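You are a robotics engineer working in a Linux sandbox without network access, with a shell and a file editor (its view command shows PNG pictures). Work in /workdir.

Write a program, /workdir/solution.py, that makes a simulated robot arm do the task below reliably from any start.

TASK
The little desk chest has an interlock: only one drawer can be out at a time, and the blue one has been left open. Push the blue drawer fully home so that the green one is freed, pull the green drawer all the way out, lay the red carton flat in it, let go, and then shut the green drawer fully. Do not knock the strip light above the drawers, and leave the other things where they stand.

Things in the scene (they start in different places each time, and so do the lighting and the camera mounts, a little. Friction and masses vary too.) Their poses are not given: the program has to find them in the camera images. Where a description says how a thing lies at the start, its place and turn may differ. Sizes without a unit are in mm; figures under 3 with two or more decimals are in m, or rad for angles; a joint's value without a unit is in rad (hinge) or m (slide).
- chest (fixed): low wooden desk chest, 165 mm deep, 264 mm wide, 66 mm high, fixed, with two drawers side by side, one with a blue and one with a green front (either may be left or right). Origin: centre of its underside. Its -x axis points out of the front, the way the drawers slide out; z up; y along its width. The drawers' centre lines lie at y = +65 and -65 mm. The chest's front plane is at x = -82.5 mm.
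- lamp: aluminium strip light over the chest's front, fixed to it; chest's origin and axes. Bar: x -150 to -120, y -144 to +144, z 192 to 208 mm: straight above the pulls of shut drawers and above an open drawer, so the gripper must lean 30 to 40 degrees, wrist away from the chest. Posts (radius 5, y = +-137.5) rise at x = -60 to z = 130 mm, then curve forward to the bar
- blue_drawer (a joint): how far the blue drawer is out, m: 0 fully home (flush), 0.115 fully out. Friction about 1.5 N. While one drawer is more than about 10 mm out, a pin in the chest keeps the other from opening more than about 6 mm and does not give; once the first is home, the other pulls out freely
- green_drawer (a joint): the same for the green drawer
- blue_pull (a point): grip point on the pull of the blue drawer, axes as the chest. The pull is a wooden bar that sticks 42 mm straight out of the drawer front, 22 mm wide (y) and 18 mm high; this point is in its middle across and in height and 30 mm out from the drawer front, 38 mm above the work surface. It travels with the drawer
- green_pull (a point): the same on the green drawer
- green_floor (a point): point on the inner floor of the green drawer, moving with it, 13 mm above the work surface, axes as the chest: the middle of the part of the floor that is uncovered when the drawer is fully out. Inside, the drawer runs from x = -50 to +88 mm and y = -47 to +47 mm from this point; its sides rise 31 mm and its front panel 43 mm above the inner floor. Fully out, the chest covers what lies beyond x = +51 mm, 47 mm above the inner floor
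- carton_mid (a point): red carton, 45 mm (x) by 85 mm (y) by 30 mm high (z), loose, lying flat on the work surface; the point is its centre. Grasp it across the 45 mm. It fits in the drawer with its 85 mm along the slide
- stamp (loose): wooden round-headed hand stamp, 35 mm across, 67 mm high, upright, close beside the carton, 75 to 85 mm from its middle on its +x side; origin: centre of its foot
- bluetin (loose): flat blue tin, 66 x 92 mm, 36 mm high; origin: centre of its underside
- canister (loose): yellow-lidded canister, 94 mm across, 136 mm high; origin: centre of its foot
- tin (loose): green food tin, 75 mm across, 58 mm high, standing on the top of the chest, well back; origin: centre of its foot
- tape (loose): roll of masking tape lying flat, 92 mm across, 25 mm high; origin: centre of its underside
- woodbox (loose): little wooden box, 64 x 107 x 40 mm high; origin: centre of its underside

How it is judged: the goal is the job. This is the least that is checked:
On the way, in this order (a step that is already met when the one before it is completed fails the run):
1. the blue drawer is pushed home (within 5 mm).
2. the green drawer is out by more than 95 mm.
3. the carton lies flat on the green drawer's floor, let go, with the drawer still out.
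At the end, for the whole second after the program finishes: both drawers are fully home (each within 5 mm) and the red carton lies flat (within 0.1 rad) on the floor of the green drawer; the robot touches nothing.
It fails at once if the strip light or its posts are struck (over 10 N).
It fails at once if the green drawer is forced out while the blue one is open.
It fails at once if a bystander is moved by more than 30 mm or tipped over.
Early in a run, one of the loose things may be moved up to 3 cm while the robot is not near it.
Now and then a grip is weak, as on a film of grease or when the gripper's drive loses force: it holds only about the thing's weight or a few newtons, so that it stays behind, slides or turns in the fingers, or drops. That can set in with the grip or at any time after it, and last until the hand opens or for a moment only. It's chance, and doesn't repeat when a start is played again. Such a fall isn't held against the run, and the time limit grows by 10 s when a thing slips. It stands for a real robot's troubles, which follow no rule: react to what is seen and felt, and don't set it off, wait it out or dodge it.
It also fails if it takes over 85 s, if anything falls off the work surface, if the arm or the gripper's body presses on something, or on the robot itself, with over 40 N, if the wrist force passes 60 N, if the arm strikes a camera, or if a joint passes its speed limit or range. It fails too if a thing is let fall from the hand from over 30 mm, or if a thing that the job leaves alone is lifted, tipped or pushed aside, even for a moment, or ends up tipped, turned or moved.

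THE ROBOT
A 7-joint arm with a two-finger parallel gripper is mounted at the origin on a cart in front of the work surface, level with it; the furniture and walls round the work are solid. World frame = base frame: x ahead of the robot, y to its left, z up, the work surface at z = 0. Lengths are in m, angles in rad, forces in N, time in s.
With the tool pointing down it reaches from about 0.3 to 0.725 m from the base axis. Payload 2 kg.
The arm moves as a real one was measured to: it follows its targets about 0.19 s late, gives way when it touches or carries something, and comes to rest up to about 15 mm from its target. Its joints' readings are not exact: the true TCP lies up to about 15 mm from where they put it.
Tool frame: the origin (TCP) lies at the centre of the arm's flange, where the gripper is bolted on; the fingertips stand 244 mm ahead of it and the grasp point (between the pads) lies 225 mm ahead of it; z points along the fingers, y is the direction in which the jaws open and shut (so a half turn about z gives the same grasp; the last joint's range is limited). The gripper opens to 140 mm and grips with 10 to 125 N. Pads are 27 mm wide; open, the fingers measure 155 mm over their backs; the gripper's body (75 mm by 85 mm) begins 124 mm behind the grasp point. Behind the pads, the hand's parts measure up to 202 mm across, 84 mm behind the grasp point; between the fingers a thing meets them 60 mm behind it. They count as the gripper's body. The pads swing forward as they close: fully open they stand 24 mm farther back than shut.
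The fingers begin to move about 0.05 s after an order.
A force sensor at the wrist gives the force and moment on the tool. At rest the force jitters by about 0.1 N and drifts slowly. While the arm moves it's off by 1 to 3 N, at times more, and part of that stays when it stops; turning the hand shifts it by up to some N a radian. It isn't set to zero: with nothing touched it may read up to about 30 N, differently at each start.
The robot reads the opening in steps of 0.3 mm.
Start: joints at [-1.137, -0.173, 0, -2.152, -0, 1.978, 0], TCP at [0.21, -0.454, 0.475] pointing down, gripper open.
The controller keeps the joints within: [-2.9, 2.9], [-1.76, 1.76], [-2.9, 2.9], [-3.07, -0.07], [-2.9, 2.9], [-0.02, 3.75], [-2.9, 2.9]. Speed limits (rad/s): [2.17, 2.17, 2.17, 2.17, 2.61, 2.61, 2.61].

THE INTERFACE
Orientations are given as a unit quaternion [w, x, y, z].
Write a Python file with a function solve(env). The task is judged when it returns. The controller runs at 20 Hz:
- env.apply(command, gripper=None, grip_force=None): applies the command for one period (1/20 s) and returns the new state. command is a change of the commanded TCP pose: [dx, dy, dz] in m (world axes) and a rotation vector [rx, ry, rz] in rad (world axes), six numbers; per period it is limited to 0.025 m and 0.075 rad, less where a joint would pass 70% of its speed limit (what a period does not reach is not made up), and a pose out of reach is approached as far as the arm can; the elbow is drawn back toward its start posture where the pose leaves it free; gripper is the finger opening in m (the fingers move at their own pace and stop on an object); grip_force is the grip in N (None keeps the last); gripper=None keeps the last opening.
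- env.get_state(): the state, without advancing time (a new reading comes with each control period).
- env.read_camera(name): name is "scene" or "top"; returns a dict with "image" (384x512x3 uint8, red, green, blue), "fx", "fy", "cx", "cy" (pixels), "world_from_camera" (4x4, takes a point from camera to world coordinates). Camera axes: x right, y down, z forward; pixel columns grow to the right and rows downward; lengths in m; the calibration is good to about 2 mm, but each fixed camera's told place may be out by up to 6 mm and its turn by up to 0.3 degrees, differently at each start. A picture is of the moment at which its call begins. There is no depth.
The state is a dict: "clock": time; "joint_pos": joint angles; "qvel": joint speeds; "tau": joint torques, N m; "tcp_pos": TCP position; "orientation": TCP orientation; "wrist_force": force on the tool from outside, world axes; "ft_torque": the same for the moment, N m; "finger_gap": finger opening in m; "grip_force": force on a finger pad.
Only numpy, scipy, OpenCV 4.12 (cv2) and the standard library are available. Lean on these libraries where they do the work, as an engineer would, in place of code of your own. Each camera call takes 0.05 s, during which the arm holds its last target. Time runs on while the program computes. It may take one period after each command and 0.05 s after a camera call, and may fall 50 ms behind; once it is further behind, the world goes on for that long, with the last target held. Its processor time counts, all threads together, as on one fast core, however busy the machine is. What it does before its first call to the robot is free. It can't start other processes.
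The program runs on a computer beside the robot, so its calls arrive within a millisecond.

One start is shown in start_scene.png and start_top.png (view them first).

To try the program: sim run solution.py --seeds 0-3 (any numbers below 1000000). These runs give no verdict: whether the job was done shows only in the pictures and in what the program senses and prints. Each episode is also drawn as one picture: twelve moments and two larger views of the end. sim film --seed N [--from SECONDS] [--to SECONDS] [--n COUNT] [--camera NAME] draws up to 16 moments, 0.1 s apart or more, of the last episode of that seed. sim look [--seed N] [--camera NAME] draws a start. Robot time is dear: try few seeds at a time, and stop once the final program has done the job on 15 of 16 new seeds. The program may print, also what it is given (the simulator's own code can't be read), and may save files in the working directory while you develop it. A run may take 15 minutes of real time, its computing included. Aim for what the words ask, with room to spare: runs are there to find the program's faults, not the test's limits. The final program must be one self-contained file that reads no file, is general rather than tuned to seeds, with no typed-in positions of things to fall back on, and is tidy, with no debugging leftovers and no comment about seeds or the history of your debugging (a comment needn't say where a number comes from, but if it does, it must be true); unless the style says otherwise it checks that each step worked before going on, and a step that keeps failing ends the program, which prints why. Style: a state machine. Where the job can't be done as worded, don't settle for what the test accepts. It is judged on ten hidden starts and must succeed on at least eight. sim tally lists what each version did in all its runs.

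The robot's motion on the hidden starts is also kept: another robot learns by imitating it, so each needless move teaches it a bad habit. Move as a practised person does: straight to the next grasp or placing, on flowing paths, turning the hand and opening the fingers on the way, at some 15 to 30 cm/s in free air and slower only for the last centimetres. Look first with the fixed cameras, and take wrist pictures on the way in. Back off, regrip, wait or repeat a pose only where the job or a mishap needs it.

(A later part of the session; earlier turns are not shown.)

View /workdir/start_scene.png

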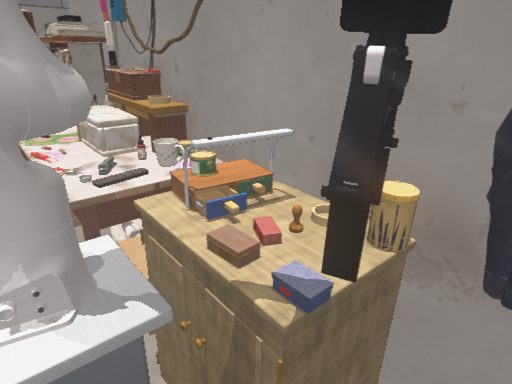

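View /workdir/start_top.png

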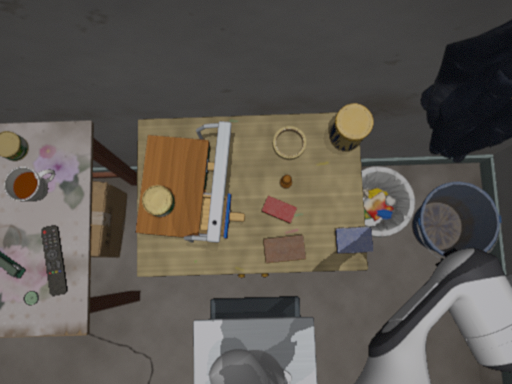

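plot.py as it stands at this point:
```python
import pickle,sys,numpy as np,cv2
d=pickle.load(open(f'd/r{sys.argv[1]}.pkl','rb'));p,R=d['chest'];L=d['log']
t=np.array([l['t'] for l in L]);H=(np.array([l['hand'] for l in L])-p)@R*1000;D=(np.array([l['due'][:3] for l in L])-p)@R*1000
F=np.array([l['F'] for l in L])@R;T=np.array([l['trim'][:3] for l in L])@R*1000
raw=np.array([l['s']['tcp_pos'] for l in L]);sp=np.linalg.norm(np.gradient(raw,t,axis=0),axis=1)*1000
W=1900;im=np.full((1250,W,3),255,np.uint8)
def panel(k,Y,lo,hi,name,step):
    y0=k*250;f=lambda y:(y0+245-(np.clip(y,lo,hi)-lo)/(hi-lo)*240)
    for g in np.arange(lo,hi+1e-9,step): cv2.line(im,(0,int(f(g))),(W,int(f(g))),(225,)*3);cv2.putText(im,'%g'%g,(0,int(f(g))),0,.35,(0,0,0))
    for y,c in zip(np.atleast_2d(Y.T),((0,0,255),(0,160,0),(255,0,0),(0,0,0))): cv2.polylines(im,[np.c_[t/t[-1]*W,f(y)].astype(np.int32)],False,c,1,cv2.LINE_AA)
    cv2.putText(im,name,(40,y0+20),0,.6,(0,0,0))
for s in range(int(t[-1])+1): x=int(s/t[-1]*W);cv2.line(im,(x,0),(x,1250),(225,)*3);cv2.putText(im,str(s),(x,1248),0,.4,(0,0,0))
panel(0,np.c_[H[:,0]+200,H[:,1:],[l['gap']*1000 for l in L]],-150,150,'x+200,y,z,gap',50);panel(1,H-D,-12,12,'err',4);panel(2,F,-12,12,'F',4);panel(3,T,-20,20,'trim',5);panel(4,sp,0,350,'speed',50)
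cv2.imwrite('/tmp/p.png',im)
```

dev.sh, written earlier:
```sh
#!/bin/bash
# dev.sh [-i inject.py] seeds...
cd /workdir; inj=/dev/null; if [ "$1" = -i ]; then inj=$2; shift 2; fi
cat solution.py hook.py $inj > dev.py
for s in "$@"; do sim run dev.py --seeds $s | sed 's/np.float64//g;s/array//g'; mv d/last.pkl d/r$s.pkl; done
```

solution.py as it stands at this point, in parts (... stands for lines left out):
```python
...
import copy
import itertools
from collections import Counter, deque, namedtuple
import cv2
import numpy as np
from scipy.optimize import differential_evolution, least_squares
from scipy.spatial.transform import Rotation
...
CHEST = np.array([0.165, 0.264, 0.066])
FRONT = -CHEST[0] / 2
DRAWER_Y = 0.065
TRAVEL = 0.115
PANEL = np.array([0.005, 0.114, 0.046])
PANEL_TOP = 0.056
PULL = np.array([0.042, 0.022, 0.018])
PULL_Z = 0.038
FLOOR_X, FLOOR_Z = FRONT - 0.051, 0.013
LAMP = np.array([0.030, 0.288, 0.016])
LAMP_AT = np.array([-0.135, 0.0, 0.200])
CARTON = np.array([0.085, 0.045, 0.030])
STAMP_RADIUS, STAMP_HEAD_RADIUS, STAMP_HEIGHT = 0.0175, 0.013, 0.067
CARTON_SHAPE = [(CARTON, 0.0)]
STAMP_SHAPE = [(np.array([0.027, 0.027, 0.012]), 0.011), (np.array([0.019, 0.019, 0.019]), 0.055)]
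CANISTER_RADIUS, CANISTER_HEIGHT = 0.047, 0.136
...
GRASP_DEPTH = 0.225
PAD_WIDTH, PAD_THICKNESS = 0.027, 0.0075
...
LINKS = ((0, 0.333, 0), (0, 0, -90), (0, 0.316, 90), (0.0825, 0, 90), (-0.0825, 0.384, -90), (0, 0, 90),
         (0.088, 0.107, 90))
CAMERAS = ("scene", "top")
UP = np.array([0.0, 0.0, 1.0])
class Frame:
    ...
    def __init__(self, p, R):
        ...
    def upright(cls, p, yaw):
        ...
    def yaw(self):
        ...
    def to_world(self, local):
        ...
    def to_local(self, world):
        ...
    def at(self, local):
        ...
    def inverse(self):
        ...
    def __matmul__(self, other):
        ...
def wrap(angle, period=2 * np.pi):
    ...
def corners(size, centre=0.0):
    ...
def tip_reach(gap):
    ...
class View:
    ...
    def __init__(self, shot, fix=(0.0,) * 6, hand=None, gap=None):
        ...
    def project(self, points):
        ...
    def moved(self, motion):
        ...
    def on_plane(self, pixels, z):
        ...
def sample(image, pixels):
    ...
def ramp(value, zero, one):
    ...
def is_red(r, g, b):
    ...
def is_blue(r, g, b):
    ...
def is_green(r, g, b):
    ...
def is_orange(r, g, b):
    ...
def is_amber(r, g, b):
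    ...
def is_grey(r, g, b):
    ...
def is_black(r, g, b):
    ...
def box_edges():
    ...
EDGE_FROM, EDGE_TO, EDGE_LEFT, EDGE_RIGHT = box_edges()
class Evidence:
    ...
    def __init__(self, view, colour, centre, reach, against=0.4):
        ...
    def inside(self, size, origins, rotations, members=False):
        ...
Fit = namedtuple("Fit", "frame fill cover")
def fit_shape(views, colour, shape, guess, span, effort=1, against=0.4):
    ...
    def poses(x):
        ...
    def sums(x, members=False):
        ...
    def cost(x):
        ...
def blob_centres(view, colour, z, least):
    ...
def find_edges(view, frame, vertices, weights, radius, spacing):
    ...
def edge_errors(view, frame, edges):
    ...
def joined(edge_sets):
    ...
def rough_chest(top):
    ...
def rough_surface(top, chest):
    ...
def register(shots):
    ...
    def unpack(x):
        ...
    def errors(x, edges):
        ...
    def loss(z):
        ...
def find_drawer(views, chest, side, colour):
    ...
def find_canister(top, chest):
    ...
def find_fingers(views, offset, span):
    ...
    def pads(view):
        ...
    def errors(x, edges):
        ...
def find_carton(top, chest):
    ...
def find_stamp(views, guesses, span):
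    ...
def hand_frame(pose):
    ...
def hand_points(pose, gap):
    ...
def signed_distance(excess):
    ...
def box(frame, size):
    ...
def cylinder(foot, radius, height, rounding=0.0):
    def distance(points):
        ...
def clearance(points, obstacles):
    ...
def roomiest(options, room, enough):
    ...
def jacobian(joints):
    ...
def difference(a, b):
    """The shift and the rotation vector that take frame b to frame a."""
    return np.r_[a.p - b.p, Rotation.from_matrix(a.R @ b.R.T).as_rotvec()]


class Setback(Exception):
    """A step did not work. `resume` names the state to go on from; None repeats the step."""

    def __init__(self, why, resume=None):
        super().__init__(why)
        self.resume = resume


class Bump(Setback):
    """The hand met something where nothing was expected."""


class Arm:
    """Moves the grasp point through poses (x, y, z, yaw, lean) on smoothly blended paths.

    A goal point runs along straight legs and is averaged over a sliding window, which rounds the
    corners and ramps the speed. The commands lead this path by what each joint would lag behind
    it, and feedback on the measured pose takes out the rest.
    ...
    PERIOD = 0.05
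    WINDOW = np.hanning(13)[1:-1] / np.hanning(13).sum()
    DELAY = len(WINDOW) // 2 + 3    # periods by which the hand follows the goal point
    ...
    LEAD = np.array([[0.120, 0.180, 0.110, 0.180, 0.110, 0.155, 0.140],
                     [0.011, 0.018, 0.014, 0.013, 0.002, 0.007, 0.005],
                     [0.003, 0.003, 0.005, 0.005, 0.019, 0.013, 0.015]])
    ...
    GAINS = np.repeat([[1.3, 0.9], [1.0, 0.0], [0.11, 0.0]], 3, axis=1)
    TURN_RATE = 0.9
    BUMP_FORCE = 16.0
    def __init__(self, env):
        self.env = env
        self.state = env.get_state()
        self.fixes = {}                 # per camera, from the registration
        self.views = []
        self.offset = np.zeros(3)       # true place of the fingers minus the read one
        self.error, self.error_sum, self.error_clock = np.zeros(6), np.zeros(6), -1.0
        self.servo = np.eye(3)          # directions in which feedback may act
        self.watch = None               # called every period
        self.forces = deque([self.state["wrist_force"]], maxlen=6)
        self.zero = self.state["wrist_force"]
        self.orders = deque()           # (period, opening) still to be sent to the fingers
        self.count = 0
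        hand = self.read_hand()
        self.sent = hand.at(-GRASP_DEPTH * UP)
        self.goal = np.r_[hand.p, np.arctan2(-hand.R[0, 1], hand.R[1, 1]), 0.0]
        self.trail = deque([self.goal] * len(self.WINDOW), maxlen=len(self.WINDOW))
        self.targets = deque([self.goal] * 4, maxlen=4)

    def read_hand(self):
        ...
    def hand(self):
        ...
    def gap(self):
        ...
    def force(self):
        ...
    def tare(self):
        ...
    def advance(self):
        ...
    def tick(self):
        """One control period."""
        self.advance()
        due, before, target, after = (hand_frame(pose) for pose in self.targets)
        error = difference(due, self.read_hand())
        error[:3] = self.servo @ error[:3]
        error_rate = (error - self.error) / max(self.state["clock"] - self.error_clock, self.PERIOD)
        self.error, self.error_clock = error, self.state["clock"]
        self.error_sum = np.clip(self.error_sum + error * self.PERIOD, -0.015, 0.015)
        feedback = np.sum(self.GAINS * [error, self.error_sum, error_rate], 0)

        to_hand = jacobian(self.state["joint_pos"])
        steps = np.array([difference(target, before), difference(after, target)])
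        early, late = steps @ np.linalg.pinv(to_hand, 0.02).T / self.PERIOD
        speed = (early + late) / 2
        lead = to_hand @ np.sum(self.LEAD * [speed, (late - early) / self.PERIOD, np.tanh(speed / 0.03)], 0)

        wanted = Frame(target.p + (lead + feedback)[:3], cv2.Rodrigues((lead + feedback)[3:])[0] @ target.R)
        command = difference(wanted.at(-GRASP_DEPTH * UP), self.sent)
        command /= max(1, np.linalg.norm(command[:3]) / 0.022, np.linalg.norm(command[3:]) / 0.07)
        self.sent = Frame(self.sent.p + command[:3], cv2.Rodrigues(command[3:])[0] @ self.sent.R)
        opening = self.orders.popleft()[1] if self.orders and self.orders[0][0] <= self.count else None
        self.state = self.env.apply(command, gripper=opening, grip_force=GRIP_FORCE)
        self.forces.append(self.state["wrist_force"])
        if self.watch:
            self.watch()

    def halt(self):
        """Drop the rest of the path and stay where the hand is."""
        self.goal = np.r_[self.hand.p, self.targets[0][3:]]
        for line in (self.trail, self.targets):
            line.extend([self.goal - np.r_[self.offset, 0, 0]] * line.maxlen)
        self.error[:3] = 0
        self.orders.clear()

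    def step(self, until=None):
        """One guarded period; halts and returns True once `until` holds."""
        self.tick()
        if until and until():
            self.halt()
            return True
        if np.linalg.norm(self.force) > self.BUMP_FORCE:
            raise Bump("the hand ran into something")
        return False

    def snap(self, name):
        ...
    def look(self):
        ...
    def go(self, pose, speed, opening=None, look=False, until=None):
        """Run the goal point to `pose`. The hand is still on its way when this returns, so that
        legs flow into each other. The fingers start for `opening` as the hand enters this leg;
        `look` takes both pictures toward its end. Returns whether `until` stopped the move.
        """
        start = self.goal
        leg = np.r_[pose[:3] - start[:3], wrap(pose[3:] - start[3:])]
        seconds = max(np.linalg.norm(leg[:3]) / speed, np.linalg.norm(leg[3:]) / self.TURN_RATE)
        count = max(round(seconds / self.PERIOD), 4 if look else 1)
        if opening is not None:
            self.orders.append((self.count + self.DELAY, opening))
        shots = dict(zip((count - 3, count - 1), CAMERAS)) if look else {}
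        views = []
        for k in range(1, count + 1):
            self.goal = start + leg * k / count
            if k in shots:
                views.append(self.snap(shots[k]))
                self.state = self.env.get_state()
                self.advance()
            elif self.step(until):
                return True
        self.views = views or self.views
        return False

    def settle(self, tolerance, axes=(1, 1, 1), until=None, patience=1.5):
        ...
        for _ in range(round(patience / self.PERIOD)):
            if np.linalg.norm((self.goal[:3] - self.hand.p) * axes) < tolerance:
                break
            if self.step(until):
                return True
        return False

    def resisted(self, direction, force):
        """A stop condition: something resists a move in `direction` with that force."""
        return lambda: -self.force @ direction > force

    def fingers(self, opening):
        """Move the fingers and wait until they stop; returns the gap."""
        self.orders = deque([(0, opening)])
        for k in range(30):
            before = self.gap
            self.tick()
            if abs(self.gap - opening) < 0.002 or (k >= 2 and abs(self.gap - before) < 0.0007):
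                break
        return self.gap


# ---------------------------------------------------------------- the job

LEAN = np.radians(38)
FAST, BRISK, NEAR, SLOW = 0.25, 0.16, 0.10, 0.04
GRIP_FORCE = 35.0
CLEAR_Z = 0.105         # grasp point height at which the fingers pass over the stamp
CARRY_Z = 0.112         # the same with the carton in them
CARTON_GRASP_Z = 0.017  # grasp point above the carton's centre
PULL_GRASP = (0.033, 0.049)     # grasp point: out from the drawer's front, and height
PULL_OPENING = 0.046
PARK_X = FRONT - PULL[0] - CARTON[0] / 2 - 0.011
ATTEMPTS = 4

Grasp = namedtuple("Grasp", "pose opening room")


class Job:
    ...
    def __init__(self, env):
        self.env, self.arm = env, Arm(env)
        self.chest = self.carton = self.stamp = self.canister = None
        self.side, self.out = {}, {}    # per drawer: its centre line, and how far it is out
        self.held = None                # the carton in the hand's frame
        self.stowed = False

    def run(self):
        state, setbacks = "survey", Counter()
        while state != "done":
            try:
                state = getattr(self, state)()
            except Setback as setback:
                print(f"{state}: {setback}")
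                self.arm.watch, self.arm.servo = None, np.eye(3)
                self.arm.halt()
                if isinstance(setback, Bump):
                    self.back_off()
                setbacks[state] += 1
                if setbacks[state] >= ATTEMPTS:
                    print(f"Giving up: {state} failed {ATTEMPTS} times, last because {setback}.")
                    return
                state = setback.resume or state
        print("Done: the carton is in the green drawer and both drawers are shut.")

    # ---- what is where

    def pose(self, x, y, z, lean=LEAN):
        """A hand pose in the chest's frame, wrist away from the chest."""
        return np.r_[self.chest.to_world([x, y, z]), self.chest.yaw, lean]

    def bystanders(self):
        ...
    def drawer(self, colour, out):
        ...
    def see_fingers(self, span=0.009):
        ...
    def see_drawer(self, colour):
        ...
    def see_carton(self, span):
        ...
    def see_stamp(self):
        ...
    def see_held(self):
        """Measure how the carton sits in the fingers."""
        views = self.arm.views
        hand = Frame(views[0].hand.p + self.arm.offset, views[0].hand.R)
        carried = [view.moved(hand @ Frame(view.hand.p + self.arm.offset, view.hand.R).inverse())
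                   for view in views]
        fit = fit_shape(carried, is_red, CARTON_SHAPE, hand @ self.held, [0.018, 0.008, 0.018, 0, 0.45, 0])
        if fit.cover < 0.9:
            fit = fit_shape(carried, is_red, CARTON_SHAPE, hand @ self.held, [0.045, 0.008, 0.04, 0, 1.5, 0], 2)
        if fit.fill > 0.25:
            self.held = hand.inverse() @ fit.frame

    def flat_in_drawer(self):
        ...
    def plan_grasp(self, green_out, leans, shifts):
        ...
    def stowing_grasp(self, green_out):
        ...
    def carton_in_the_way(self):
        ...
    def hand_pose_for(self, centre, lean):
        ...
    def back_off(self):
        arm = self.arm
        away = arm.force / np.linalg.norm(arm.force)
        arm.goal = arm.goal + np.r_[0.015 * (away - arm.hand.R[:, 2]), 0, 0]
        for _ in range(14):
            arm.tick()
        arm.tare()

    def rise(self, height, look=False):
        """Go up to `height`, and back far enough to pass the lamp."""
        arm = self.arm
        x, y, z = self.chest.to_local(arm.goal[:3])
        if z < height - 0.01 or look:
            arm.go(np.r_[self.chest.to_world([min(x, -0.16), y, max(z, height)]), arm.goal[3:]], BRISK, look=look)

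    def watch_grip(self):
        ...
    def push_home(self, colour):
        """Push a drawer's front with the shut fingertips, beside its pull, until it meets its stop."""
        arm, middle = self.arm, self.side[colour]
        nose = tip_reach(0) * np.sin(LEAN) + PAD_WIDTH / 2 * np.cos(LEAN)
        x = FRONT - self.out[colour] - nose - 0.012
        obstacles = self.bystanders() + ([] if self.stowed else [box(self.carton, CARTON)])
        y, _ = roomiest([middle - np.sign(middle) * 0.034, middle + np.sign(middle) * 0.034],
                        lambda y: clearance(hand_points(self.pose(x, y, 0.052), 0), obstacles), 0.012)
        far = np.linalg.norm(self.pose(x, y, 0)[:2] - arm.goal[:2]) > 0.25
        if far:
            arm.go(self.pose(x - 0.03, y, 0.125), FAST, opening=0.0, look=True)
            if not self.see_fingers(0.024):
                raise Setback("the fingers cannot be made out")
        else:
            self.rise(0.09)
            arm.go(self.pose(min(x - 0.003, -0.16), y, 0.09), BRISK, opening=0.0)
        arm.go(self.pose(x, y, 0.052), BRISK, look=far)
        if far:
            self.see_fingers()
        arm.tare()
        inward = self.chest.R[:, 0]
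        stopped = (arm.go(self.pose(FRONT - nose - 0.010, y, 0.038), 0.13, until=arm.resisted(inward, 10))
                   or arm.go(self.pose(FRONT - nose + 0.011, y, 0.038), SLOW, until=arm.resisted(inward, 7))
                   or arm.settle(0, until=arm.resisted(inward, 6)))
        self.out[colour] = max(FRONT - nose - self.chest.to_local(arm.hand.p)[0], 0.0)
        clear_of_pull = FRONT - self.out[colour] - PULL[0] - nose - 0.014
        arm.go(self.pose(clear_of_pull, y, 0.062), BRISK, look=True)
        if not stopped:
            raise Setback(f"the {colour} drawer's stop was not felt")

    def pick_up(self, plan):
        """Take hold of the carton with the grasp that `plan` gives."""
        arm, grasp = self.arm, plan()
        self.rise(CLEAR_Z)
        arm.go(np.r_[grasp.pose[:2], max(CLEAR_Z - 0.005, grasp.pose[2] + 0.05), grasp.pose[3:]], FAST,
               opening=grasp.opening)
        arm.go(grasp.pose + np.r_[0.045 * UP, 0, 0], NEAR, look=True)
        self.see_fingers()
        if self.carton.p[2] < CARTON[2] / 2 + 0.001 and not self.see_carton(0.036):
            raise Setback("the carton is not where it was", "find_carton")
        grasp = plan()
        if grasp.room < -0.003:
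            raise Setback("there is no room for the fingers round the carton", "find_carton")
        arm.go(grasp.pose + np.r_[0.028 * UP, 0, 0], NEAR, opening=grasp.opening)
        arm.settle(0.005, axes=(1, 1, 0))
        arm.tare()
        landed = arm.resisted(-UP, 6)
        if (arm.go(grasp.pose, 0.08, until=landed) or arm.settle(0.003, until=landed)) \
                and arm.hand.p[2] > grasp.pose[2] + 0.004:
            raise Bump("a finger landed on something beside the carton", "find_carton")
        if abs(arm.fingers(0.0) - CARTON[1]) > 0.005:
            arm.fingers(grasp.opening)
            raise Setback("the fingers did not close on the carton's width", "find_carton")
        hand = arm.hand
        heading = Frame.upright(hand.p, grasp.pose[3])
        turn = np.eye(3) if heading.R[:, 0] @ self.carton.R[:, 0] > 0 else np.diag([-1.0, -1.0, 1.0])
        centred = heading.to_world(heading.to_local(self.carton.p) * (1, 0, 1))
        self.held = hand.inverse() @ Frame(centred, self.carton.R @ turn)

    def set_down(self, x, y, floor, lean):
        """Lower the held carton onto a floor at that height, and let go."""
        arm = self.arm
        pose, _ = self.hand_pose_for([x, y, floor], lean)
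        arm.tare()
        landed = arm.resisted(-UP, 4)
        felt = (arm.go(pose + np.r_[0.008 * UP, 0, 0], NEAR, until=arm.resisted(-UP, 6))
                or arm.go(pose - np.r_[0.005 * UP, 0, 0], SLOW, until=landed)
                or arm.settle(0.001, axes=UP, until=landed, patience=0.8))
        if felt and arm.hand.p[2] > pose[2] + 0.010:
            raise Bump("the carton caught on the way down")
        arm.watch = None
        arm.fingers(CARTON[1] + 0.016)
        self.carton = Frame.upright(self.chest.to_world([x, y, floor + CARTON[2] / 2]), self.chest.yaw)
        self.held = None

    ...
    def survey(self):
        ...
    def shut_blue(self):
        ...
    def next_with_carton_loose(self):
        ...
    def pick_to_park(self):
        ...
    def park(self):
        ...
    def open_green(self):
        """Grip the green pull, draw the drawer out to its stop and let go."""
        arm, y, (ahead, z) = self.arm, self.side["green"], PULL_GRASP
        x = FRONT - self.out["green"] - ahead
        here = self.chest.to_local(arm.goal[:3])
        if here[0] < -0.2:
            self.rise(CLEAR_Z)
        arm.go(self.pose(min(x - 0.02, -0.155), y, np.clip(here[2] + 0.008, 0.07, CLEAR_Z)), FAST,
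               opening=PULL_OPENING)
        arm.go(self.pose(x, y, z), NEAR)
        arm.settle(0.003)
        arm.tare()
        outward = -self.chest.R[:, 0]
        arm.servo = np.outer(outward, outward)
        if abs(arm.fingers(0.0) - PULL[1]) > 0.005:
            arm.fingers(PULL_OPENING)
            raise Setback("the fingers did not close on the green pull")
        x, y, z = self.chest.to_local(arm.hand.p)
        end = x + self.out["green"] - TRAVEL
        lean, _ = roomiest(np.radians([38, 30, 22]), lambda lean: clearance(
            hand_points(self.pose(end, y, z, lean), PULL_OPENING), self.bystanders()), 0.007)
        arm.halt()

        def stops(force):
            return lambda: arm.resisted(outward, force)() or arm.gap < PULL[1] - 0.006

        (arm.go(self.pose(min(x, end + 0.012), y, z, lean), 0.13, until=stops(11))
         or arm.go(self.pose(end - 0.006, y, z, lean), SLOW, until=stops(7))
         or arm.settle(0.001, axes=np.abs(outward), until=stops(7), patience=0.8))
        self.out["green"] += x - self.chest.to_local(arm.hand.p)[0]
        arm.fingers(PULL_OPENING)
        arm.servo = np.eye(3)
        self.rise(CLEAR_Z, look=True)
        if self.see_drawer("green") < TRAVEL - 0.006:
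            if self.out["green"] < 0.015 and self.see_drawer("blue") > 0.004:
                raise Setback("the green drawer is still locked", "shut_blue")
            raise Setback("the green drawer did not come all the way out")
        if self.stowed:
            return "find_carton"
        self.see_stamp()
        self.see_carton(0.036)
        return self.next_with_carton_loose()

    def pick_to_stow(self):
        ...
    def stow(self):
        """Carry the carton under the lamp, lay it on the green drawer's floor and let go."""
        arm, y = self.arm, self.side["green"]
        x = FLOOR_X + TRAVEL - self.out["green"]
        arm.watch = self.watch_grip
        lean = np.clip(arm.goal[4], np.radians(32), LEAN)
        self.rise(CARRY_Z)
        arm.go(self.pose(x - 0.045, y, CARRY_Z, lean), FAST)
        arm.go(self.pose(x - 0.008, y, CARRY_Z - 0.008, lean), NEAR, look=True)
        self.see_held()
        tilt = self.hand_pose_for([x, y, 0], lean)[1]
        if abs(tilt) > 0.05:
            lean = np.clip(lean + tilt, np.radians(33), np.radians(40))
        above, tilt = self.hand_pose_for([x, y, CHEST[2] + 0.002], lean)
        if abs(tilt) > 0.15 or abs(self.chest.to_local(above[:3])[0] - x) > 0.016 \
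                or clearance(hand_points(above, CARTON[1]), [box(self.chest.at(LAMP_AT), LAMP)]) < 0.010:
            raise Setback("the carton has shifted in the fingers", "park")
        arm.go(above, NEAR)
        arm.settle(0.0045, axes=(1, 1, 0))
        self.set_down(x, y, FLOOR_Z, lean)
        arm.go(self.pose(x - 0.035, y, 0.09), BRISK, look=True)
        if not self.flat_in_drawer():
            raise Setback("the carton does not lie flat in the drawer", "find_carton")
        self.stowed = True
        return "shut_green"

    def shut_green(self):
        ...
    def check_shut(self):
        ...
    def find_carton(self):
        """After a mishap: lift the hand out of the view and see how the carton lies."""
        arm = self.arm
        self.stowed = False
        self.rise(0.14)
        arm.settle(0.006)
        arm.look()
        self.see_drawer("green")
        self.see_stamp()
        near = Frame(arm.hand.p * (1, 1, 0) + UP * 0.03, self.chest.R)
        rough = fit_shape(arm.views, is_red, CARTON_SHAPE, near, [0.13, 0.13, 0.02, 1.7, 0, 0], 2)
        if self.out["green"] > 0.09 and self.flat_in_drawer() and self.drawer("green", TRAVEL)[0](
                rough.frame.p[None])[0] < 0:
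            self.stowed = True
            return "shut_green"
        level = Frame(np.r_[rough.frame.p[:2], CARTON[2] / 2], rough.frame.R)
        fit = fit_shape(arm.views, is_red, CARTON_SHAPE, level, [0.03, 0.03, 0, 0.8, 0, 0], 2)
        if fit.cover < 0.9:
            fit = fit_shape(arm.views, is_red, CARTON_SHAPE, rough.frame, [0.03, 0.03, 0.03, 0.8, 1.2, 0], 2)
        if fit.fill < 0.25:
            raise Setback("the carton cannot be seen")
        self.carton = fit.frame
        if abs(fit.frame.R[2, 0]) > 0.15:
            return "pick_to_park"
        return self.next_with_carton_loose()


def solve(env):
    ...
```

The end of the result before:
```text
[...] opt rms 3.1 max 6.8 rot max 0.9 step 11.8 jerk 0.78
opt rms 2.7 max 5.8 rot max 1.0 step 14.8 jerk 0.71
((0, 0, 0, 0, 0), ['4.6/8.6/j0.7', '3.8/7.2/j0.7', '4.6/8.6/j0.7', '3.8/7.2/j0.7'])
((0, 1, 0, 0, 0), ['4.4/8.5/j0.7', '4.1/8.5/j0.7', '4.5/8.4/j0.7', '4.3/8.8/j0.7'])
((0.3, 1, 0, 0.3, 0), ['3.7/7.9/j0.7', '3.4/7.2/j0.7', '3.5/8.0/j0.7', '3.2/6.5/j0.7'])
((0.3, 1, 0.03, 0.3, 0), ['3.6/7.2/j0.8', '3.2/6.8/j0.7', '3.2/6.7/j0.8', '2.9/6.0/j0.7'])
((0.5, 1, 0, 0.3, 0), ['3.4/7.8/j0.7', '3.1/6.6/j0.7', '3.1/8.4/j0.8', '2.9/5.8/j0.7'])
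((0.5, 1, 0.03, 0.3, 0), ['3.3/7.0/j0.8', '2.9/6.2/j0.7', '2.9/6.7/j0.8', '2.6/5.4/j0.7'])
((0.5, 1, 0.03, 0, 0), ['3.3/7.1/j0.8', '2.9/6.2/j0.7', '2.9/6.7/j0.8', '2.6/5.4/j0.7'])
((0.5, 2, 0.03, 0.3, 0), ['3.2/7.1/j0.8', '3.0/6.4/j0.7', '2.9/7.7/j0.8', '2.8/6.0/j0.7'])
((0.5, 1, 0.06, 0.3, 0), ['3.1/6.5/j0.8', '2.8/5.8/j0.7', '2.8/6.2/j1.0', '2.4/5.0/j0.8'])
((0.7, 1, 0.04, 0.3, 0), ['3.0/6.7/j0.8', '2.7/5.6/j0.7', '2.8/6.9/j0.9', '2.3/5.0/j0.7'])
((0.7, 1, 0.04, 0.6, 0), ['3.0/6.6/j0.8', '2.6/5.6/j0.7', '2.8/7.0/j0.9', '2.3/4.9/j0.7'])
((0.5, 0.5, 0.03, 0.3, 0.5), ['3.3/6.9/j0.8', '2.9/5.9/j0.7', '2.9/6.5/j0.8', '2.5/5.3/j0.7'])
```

```bash
cd /workdir; python3 - <<'E'
s=open('/workdir/solution.py').read()
def rep(a,b):
    global s
    assert s.count(a)==1,a
    s=s.replace(a,b)
a=s.index("    LEAD = ");b=s.index("    TURN_RATE")
s=s[:a]+'''    LEAD = np.array([[0.150, 0.185, 0.095, 0.183, 0.120, 0.160, 0.150],
                     [0.008, 0.017, 0.015, 0.012, 0.002, 0.007, 0.005],
                     [0.002, 0.003, 0.005, 0.004, 0.021, 0.014, 0.015]])
    GAINS = np.array([0.55, 1.0, 0.035])    # proportional, integral, derivative
'''+s[b:]
rep("np.zeros(6), np.zeros(6), -1.0","np.zeros(3), np.zeros(3), -1.0")
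rep('''        error = difference(due, self.read_hand())
        error[:3] = self.servo @ error[:3]
''','''        error = self.servo @ (due.p - self.read_hand().p)
''')
rep("np.sum(self.GAINS * [error, self.error_sum, error_rate], 0)","self.GAINS @ [error, self.error_sum, error_rate]")
rep("Frame(target.p + (lead + feedback)[:3], cv2.Rodrigues((lead + feedback)[3:])[0] @ target.R)","Frame(target.p + lead[:3] + feedback, cv2.Rodrigues(lead[3:])[0] @ target.R)")
rep("self.error[:3] = 0","self.error = np.zeros(3)")
rep("feedback on the measured pose","feedback on the measured position")
open('/workdir/solution.py','w').write(s)
E
./dev.sh 7; python3 plot.py 7
```

View /tmp/p.png

```text
seed 7: ran (29.99 s, 0.09 s of it while the program computed)
  peaks (forces smoothed over 0.04 s; joint_speed as a share of its limit): {'wrist_N': 7.09, 'joint_speed': 0.46}
  printed:
     0.00 == survey
     0.00    see_drawer ('blue', 110.7) [8ms]
     0.00    survey (0.065, (([-267.8,   50.4,   15. ]), -26), ([-276.1,  -34. ,    0. ])) [732ms]
     0.00 == shut_blue
     2.49    see_fingers (np.True_, ([-5.6,  9.3,  2. ])) [66ms]
     2.99    see_fingers (np.True_, ([-6.2,  9.3,  3. ])) [83ms]
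     5.29    halt at [-102.5 -102.6   39.6] F [-6.  -0.7  2. ] gap -0.0
     5.69    see_drawer ('blue', 0.0) [6ms]
     5.69    see_stamp [-276.1  -34.     0. ] [44ms]
     5.69       fit [-264.1   48.7   15. ] pitch 0 fill 0.52 cover 0.98
     5.69    see_carton (True, (([-264.1,   48.7,   15. ]), -26)) [39ms]
     5.69 == pick_to_park
     6.89    see_fingers (np.True_, ([-4.7,  7.5,  4. ])) [61ms]
     6.89       fit [-267.1   51.2   15. ] pitch 0 fill 0.78 cover 0.93
     6.89    see_carton (True, (([-267.1,   51.2,   15. ]), -28)) [39ms]
     9.24    pick_up ('held', ([11.9, -0. , 14.4]), 'room', (24.2), 'lean', 38) [405ms]
     9.24 == park
    11.44    halt at [-180.6  -62.8   33.3] F [-0.4  0.4  4.7] gap 43.6
    11.89       fit [-180.8  -63.6   15. ] pitch 0 fill 0.75 cover 0.93
    11.89    see_carton (True, (([-180.8,  -63.6,   15. ]), 4)) [31ms]
    11.89 == open_green
    14.09    halt at [-116.6   64.1   51.6] F [-1.   1.3  3.7] gap 20.2
    16.69    see_drawer ('green', 114.0) [7ms]
    16.69    see_stamp [-276.2  -34.2    0. ] [43ms]
    16.69       fit [-180.8  -63.3   15. ] pitch 0 fill 0.55 cover 0.96
    16.69    see_carton (True, (([-180.8,  -63.3,   15. ]), 3)) [39ms]
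    16.69 == pick_to_stow
    17.49    see_fingers (np.True_, ([-5.4,  7.5,  3.9])) [50ms]
    17.49       fit [-181.2  -63.6   15. ] pitch 0 fill 0.79 cover 0.95
    17.49    see_carton (True, (([-181.2,  -63.6,   15. ]), 2)) [35ms]
    18.79    pick_up ('held', ([ 9.6, -0. , 16. ]), 'room', (26.3), 'lean', 38) [283ms]
    18.79 == stow
    stow: the carton slipped out of the fingers
    19.34    halt at [-180.5  -66.6   63.6] F [-1.   1.2 -0.7] gap 22.4
    19.34 == find_carton
    20.34    see_drawer ('green', 114.1) [0ms]
    20.34    see_stamp [-273.2  -33.3    0. ] [32ms]
    20.34       fit [-181.1  -68.    15.9] pitch 0 fill 0.83 cover 0.91
    20.34       fit [-117.6   65.    28. ] pitch 0 fill 0.00 cover 0.00
    20.34    flat_in_drawer False [32ms]
    20.34       fit [-181.1  -68.    15. ] pitch 0 fill 0.83 cover 0.95
    20.34 == pick_to_stow
    20.74    see_fingers (np.True_, ([-6.6,  8.6,  3. ])) [60ms]
    20.74       fit [-181.4  -68.1   15. ] pitch 0 fill 0.78 cover 0.93
    20.74    see_carton (True, (([-181.4,  -68.1,   15. ]), 1)) [35ms]
    21.84    pick_up ('held', ([10.1,  0. , 14.6]), 'room', (27.8), 'lean', 38) [227ms]
    21.84 == stow
    23.29       fit [-180.2   27.6   91.7] pitch -0 fill 0.73 cover 0.94
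    23.29    see_held (([ 9.8, -2.3, 12.3]), (-0.9)) [51ms]
    24.79    halt at [-133.4   69.4   45. ] F [-1.5  3.3  7.5] gap 43.3
    25.29       fit [-134.1   67.9   28. ] pitch 0 fill 0.39 cover 0.91
    25.29    flat_in_drawer True [19ms]
    25.29 == shut_green
    27.79    halt at [-102.5   27.7   38.7] F [-6. -1.  2.] gap -0.0
    28.19    see_drawer ('green', 0.0) [6ms]
    28.19 == check_shut
    28.69    see_drawer ('green', 0.0) [3ms]
    28.69    see_drawer ('blue', 0.0) [8ms]
    Done: the carton is in the green drawer and both drawers are shut.
    28.69 end
seed 7 drawn, picture: /workdir/pics/film_19_7.png
1 run
```

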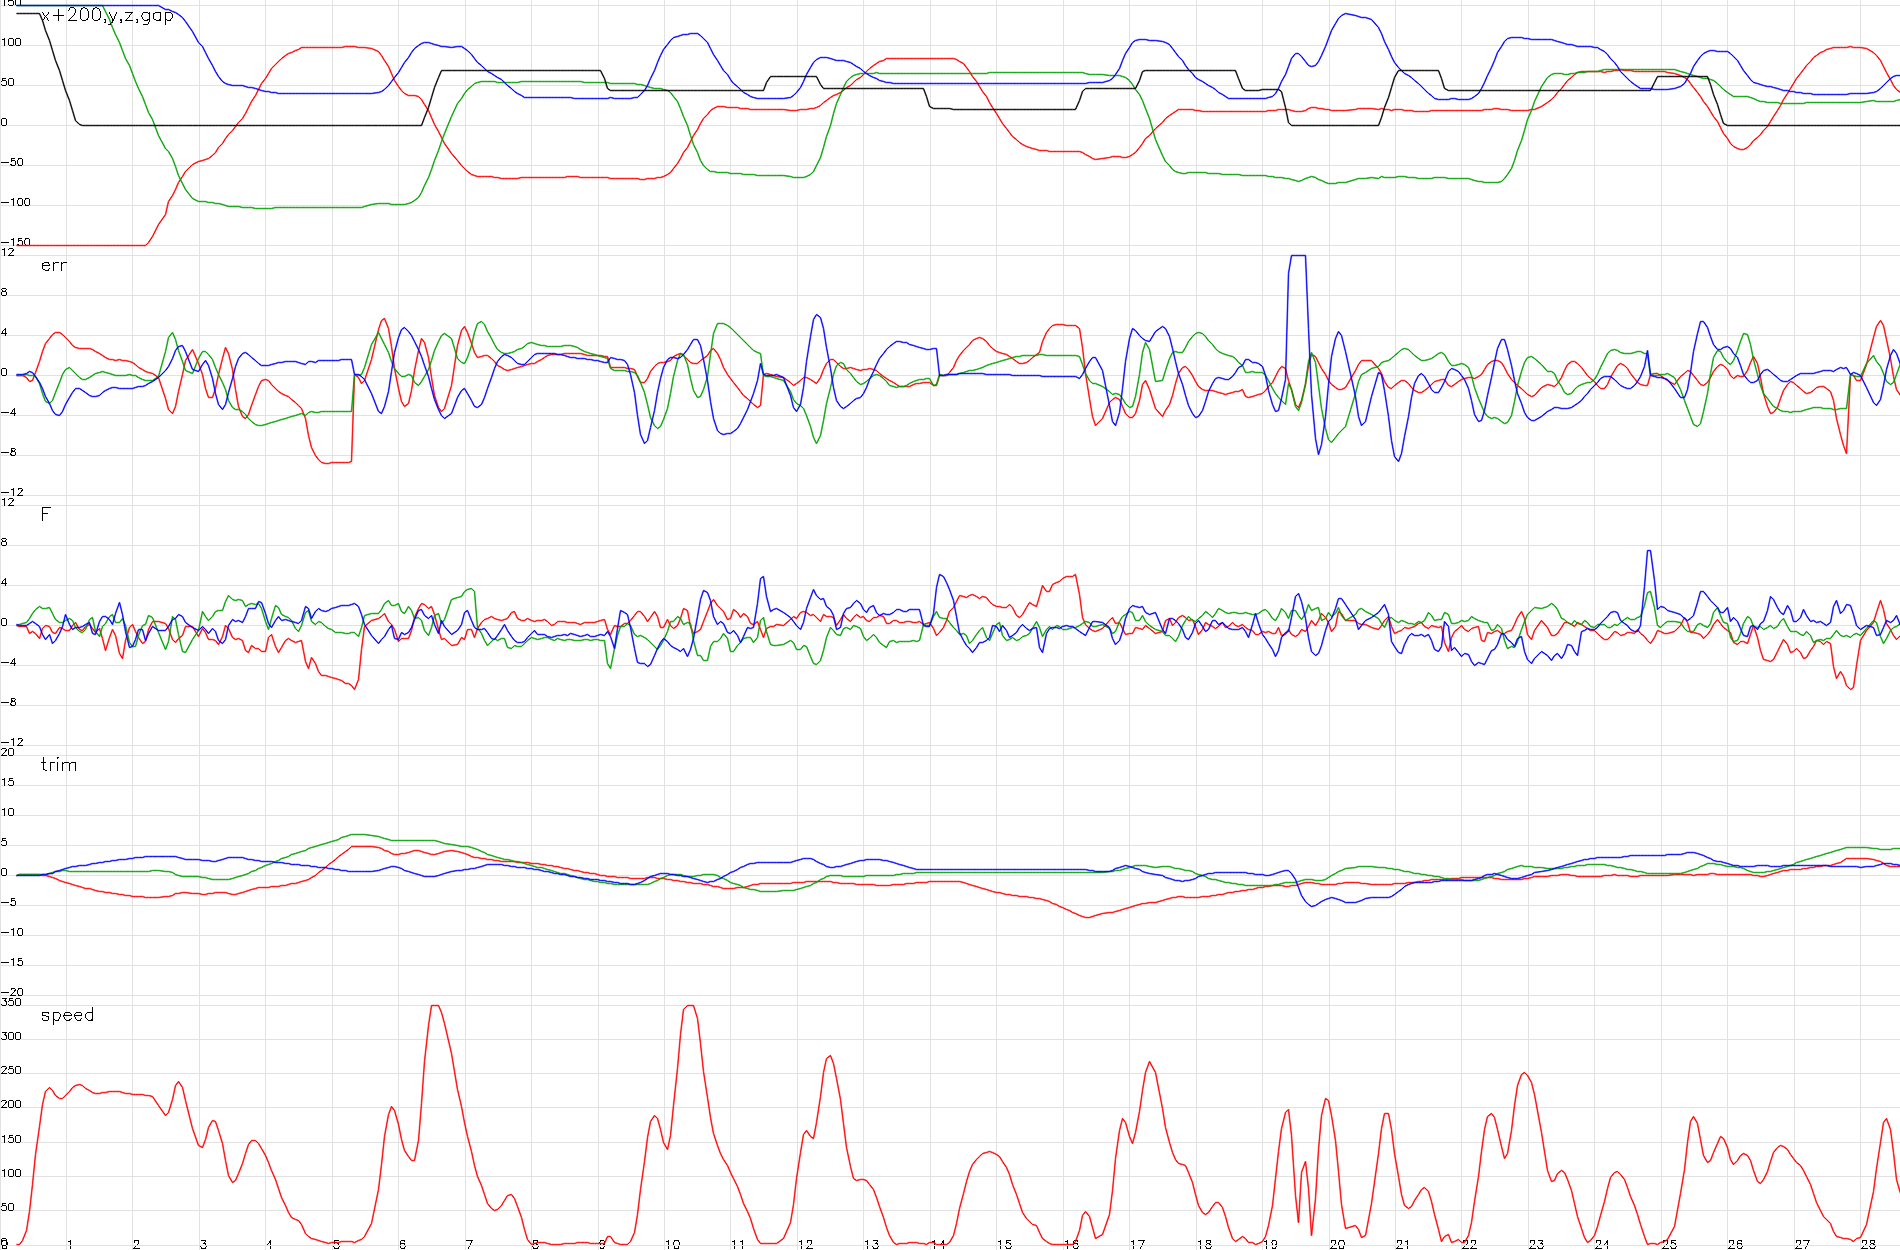

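```bash
cd /workdir; cat > ed.py <<'E'
s=open('/workdir/solution.py').read()
def rep(a,b):
    global s
    assert s.count(a)==1,(s.count(a),a)
    s=s.replace(a,b)
def between(a,b,new):
    global s
    i=s.index(a);j=s.index(b,i);s=s[:i]+new+s[j:]
def save(): open('/workdir/solution.py','w').write(s)
E
python3 - <<'E'
from ed import *
between("    def halt(self):","    def step(",'''    def brake(self):
        """Drop the part of the path that has not been commanded yet."""
        self.goal = self.targets[-1] + np.r_[self.offset, 0, 0]
        self.trail.extend([self.targets[-1]] * self.trail.maxlen)
        self.orders.clear()

    def halt(self):
        """In contact: stay where the hand is and stop pressing."""
        self.targets.extend([np.r_[self.read_hand().p, self.targets[0][3:]]] * self.targets.maxlen)
        self.error, self.error_sum = np.zeros(3), np.zeros(3)
        self.brake()

''')
rep('''            raise Bump("the hand ran into something")''','''            self.halt()
            raise Bump("the hand ran into something")''')
rep('''np.eye(3)
                self.arm.halt()''','''np.eye(3)
                self.arm.brake()''')
rep('''        seconds = max(np.linalg.norm(leg[:3]) / speed,''','''        wrist = np.subtract(*(hand_frame(end).to_world(-GRASP_DEPTH * UP) for end in (pose, start)))
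        seconds = max(np.linalg.norm([leg[:3], wrist], axis=1).max() / speed,''')
between("    def resisted(","\n\n# ---------------------------------------------------------------- the job",'''    def resisted(self, direction, force):
        """A stop condition: something resists a move in `direction` with that force."""
        return lambda: -self.force @ direction > force

    def stalled(self, direction):
        """A stop condition: the hand presses in `direction` and has fallen behind its path."""
        return lambda: -self.force @ direction > (3.5 if self.error @ direction > 0.006 else 8.0)

    def grip(self):
        """Close the fingers until they stop; returns the gap."""
        self.orders = deque([(0, 0.0)])
        for k in range(30):
            before = self.gap
            self.tick()
            if k >= 2 and before - self.gap < 0.0007:
                break
        return self.gap

    def release(self, opening):
        """Open the fingers; returns as soon as they have let go."""
        self.orders = deque([(0, opening)])
        free = min(self.gap + 0.002, opening - 0.002)
        for _ in range(30):
            self.tick()
            if self.gap > free:
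                break
''')
between("        stopped = (arm.go(self.pose(FRONT - nose - 0.010","        self.out[colour] = max(",'''        stopped = (arm.go(self.pose(FRONT - nose - 0.010, y, 0.038), 0.13, until=arm.resisted(inward, 10))
                   or arm.go(self.pose(FRONT - nose + 0.014, y, 0.038), SLOW, until=arm.stalled(inward))
                   or arm.settle(0, until=arm.stalled(inward)))
''')
rep("0.10, 0.04\n","0.10, 0.05\n")
rep("arm.settle(0.005, axes=(1, 1, 0))\n        arm.tare()","arm.settle(0.006, axes=(1, 1, 0))\n        arm.tare()")
rep("arm.settle(0.003, until=landed)) \\\n                and arm.hand.p[2] > grasp.pose[2] + 0.004","arm.settle(0.006, until=landed)) \\\n                and arm.hand.p[2] > grasp.pose[2] + 0.005")
rep("abs(arm.fingers(0.0) - CARTON[1])","abs(arm.grip() - CARTON[1])")
rep("arm.fingers(grasp.opening)","arm.release(grasp.opening)")
rep("arm.fingers(CARTON[1] + 0.016)","arm.release(CARTON[1] + 0.014)")
rep("arm.settle(0.003)\n","arm.settle(0.006)\n")
rep("abs(arm.fingers(0.0) - PULL[1]) > 0.005:\n            arm.fingers(","abs(arm.grip() - PULL[1]) > 0.005:\n            arm.release(")
between("        arm.halt()\n\n        def stops","        arm.servo = np.eye(3)\n        self.rise",'''        arm.halt()

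        def lost():
            return arm.gap < PULL[1] - 0.006

        resisted, stalled = arm.resisted(outward, 11), arm.stalled(outward)
        if not (arm.go(self.pose(min(x, end + 0.012), y, z, lean), 0.13, until=lambda: resisted() or lost())
                or arm.go(self.pose(end - 0.010, y, z, lean), SLOW, until=lambda: stalled() or lost())):
            arm.settle(0.004, axes=np.abs(outward), until=lambda: stalled() or lost(), patience=0.8)
        arm.halt()
        self.out["green"] += x - self.chest.to_local(arm.hand.p)[0]
        self.pull_line = arm.read_hand().p
        for _ in range(2):      # let the pull on the stop ease before letting go
            arm.tick()
        arm.release(PULL_OPENING)
''')
rep("        self.stowed = False\n\n    def run","        self.pull_line = None           # read place of the hand on the green pull: the drawer's centre line\n        self.stowed = False\n\n    def run")
rep('''        arm, y = self.arm, self.side["green"]
        x = FLOOR_X''','''        arm = self.arm
        y = self.chest.to_local(self.pull_line + arm.offset)[1]
        x = FLOOR_X''')
rep('''            self.held = hand.inverse() @ fit.frame
''','''            self.held = hand.inverse() @ fit.frame
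            self.held.p[1] = 0.0    # the jaws centre it
''')
rep("self.rise(0.14)","self.rise(0.12)")
save()
E
./dev.sh 118 158 117
```

```text
seed 118: ran (22.98 s, 0.13 s of it while the program computed)
  peaks (forces smoothed over 0.04 s; joint_speed as a share of its limit): {'wrist_N': 9.56, 'joint_speed': 0.38}
  printed:
     0.00 == survey
     0.00    see_drawer ('blue', 97.5) [3ms]
     0.00    survey (-0.065, (([-273.4,   -6.8,   15. ]), -5), ([-265.1,  -85.4,    0. ])) [402ms]
     0.00 == shut_blue
     2.13    see_fingers (False, ([0., 0., 0.])) [30ms]
    shut_blue: the fingers cannot be made out
     2.13 == shut_blue
     4.33    halt at [-112.2   27.5   39.1] F [-6.4  0.8  1.9] gap -0.0
     4.73    see_drawer ('blue', 0.0) [3ms]
     4.73    see_stamp [-265.1  -85.4    0. ] [36ms]
     4.73       fit [-269.2   -8.9   15. ] pitch 0 fill 0.53 cover 0.98
     4.73    see_carton (True, (([-269.2,   -8.9,   15. ]), -4)) [23ms]
     4.73 == pick_to_park
     5.68    see_fingers (np.True_, ([-10. ,   7.7,   4.1])) [32ms]
     5.68       fit [-270.3   -8.1   15. ] pitch 0 fill 0.85 cover 0.98
     5.68    see_carton (True, (([-270.3,   -8.1,   15. ]), -6)) [23ms]
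     7.03    pick_up ('held', ([10.8, -0. , 14.6]), 'room', (17.5), 'lean', 38) [233ms]
     7.03 == park
     9.03    halt at [-180.1   65.    36.7] F [-0.8  0.5  7. ] gap 43.0
     9.43       fit [-185.    64.1   15. ] pitch 0 fill 0.77 cover 0.95
     9.43    see_carton (True, (([-185. ,   64.1,   15. ]), 0)) [24ms]
     9.43 == open_green
    11.08    halt at [-116.5  -66.6   48.7] F [-0.1  2.2  2.6] gap 20.2
    12.73    halt at [-232.9  -66.9   50.6] F [ 4.5 -0.1  1.2] gap 20.2
    12.73    halt at [-232.9  -66.9   50.6] F [ 4.5 -0.1  1.2] gap 20.2
    13.28    see_drawer ('green', 113.9) [3ms]
    13.28    see_stamp [-265.1  -85.4    0. ] [28ms]
    13.28       fit [-183.7   63.7   15. ] pitch 0 fill 0.89 cover 0.98
    13.28    see_carton (True, (([-183.7,   63.7,   15. ]), 0)) [23ms]
    13.28 == pick_to_stow
    14.08    see_fingers (np.True_, ([-10.8,   8.3,   2.6])) [35ms]
    14.08       fit [-183.9   62.9   15. ] pitch 0 fill 0.87 cover 0.97
    14.08    see_carton (True, (([-183.9,   62.9,   15. ]), 1)) [28ms]
    15.23    pick_up ('held', ([10.9, -0. , 15.9]), 'room', (24.6), 'lean', 38) [196ms]
    15.23 == stow
    16.63       fit [-179.6  -32.2   97.2] pitch -1 fill 0.71 cover 0.95
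    16.63    see_held (([11.1,  0. , 14.5]), (0.1)) [26ms]
    17.98    halt at [-134.2  -64.4   46.9] F [-0.1  2.2  4.2] gap 43.3
    18.43       fit [-133.2  -65.6   28. ] pitch 0 fill 0.38 cover 0.93
    18.43    flat_in_drawer True [35ms]
    18.43 == shut_green
    20.83    halt at [-103.1  -34.6   38.6] F [-5.9  0.6  1.8] gap -0.0
    21.23    see_drawer ('green', 0.0) [2ms]
    21.23 == check_shut
    21.68    see_drawer ('green', 0.0) [2ms]
    21.68    see_drawer ('blue', 0.0) [3ms]
    Done: the carton is in the green drawer and both drawers are shut.
    21.68 end
seed 118 drawn, picture: /workdir/pics/film_20_118.png
1 run
seed 158: ran (23.49 s, 0.09 s of it while the program computed)
  peaks (forces smoothed over 0.04 s; joint_speed as a share of its limit): {'wrist_N': 12.47, 'joint_speed': 0.35}
  printed:
     0.00 == survey
     0.00    see_drawer ('blue', 62.3) [4ms]
     0.00    survey (0.065, (([-338. , -105.9,   15. ]), -29), False) [532ms]
     0.00 == shut_blue
     2.39    see_fingers (np.True_, ([-8.1,  6.7,  2.3])) [60ms]
     2.89    see_fingers (np.True_, ([-8.1,  7.4,  3.6])) [51ms]
     4.19    halt at [-103.4  -35.4   38.6] F [-6.5  1.4  2.4] gap 0.0
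     4.59    see_drawer ('blue', 0.0) [4ms]
     4.59    see_stamp False [0ms]
     4.59       fit [-333.5 -106.3   15. ] pitch 0 fill 0.51 cover 0.96
     4.59    see_carton (True, (([-333.5, -106.3,   15. ]), -28)) [35ms]
     4.59 == pick_to_park
     5.79    see_fingers (np.True_, ([-9.4,  7.4,  2.1])) [59ms]
     5.79       fit [-335.4 -104.9   15. ] pitch 0 fill 0.51 cover 0.96
     5.79    see_carton (True, (([-335.4, -104.9,   15. ]), -28)) [47ms]
     6.99    pick_up ('held', ([24.5, -0. ,  9.8]), 'room', (10.9), 'lean', 22) [468ms]
     6.99 == park
     9.29    halt at [-160.7  -65.1   34.9] F [0.3 3.7 6. ] gap 43.0
     9.69       fit [-179.   -65.4   15. ] pitch 0 fill 0.43 cover 0.97
     9.69    see_carton (True, (([-179. ,  -65.4,   15. ]), 1)) [25ms]
     9.69 == open_green
    11.44    halt at [-116.5   66.    52.4] F [-0.6  2.7 -1. ] gap 19.9
    13.09    halt at [-232.2   68.    52. ] F [ 6.2 -1.2 -1.2] gap 19.9
    13.09    halt at [-232.2   68.    52. ] F [ 6.2 -1.2 -1.2] gap 19.9
    13.64    see_drawer ('green', 113.9) [5ms]
    13.64    see_stamp False [0ms]
    13.64       fit [-180.7  -66.1   15. ] pitch 0 fill 0.73 cover 1.00
    13.64    see_carton (True, (([-180.7,  -66.1,   15. ]), 0)) [51ms]
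    13.64 == pick_to_stow
    14.44    see_fingers (np.True_, ([-8. ,  6.6,  3.9])) [63ms]
    14.44       fit [-179.6  -65.8   15. ] pitch 0 fill 0.88 cover 0.99
    14.44    see_carton (True, (([-179.6,  -65.8,   15. ]), 0)) [59ms]
    15.54    pick_up ('held', ([ 9.6, -0.1, 15.7]), 'room', (25.1), 'lean', 38) [316ms]
    15.54 == stow
    16.99       fit [-180.3   28.3   92. ] pitch 2 fill 0.75 cover 0.98
    16.99    see_held (([11.3,  0. , 12. ]), (0.7)) [61ms]
    18.44    halt at [-131.3   68.6   45.7] F [-1.   2.3  4.6] gap 43.3
    18.89       fit [-133.4   66.8   28. ] pitch 0 fill 0.40 cover 0.98
    18.89    flat_in_drawer True [25ms]
    18.89 == shut_green
    21.29    halt at [-103.8   27.6   37.9] F [-6.3  1.3  2.8] gap 0.0
    21.69    see_drawer ('green', 0.0) [3ms]
    21.69 == check_shut
    22.19    see_drawer ('green', 0.0) [2ms]
    22.19    see_drawer ('blue', 0.0) [4ms]
    Done: the carton is in the green drawer and both drawers are shut.
    22.19 end
seed 158 drawn, picture: /workdir/pics/film_21_158.png
1 run
seed 117: ran (18.32 s, 0.07 s of it while the program computed)
  peaks (forces smoothed over 0.04 s; joint_speed as a share of its limit): {'wrist_N': 8.81, 'joint_speed': 0.33}
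  printed:
     0.00 == survey
     0.00    see_drawer ('blue', 107.0) [7ms]
     0.00    survey (0.065, (([-304.7,   82.6,   15. ]), -31), ([-342.5,   10.8,    0. ])) [637ms]
     0.00 == shut_blue
     2.23    see_fingers (np.True_, ([-6.1,  6.4,  2.5])) [59ms]
     2.73    see_fingers (np.True_, ([-7.2,  6.4,  3.4])) [66ms]
     4.38    halt at [-102.5  -35.2   39.3] F [-6.   0.9  2.1] gap -0.0
     4.78    see_drawer ('blue', 0.0) [5ms]
     4.78    see_stamp [-341.3    9.1    0. ] [44ms]
     4.78       fit [-303.    81.1   15. ] pitch 0 fill 0.53 cover 0.87
     4.78    see_carton (True, (([-303. ,   81.1,   15. ]), -31)) [51ms]
     4.78 == open_green
     6.22    halt at [-115.9   64.9   51.7] F [0.4 1.2 0.9] gap 20.2
     7.88    halt at [-231.7   66.6   51.3] F [ 6.3 -1.  -1.3] gap 19.9
     7.88    halt at [-231.7   66.6   51.3] F [ 6.3 -1.  -1.3] gap 19.9
     8.43    see_drawer ('green', 112.9) [4ms]
     8.43    see_stamp [-341.3    9.1    0. ] [51ms]
     8.43       fit [-302.7   80.8   15. ] pitch 0 fill 0.76 cover 0.89
     8.43    see_carton (True, (([-302.7,   80.8,   15. ]), -30)) [55ms]
     8.43 == pick_to_stow
     9.28    see_fingers (np.True_, ([-5.6,  4.3,  4.5])) [56ms]
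     9.28       fit [-303.6   81.6   15. ] pitch 0 fill 0.90 cover 0.89
     9.28    see_carton (True, (([-303.6,   81.6,   15. ]), -30)) [52ms]
    10.43    pick_up ('held', ([12.2, -0. , 15.8]), 'room', (22.9), 'lean', 38) [295ms]
    10.43 == stow
    11.93       fit [-206.7   69.9   95. ] pitch -0 fill 0.83 cover 0.97
    11.93    see_held (([11. ,  0. , 14.8]), (-0.0)) [46ms]
    13.32    halt at [-132.9   66.4   47.8] F [-1.   2.7  4.4] gap 43.3
    13.78       fit [-133.5   66.6   28. ] pitch 0 fill 0.41 cover 0.92
    13.78    flat_in_drawer True [33ms]
    13.78 == shut_green
    16.12    halt at [-104.3   27.5   37.8] F [-7.   0.1  2.5] gap -0.0
    16.52    see_drawer ('green', 0.0) [4ms]
    16.52 == check_shut
    17.02    see_drawer ('green', 0.0) [3ms]
    17.02    see_drawer ('blue', 0.0) [3ms]
    Done: the carton is in the green drawer and both drawers are shut.
    17.02 end
seed 117 drawn, picture: /workdir/pics/film_22_117.png
1 run
```

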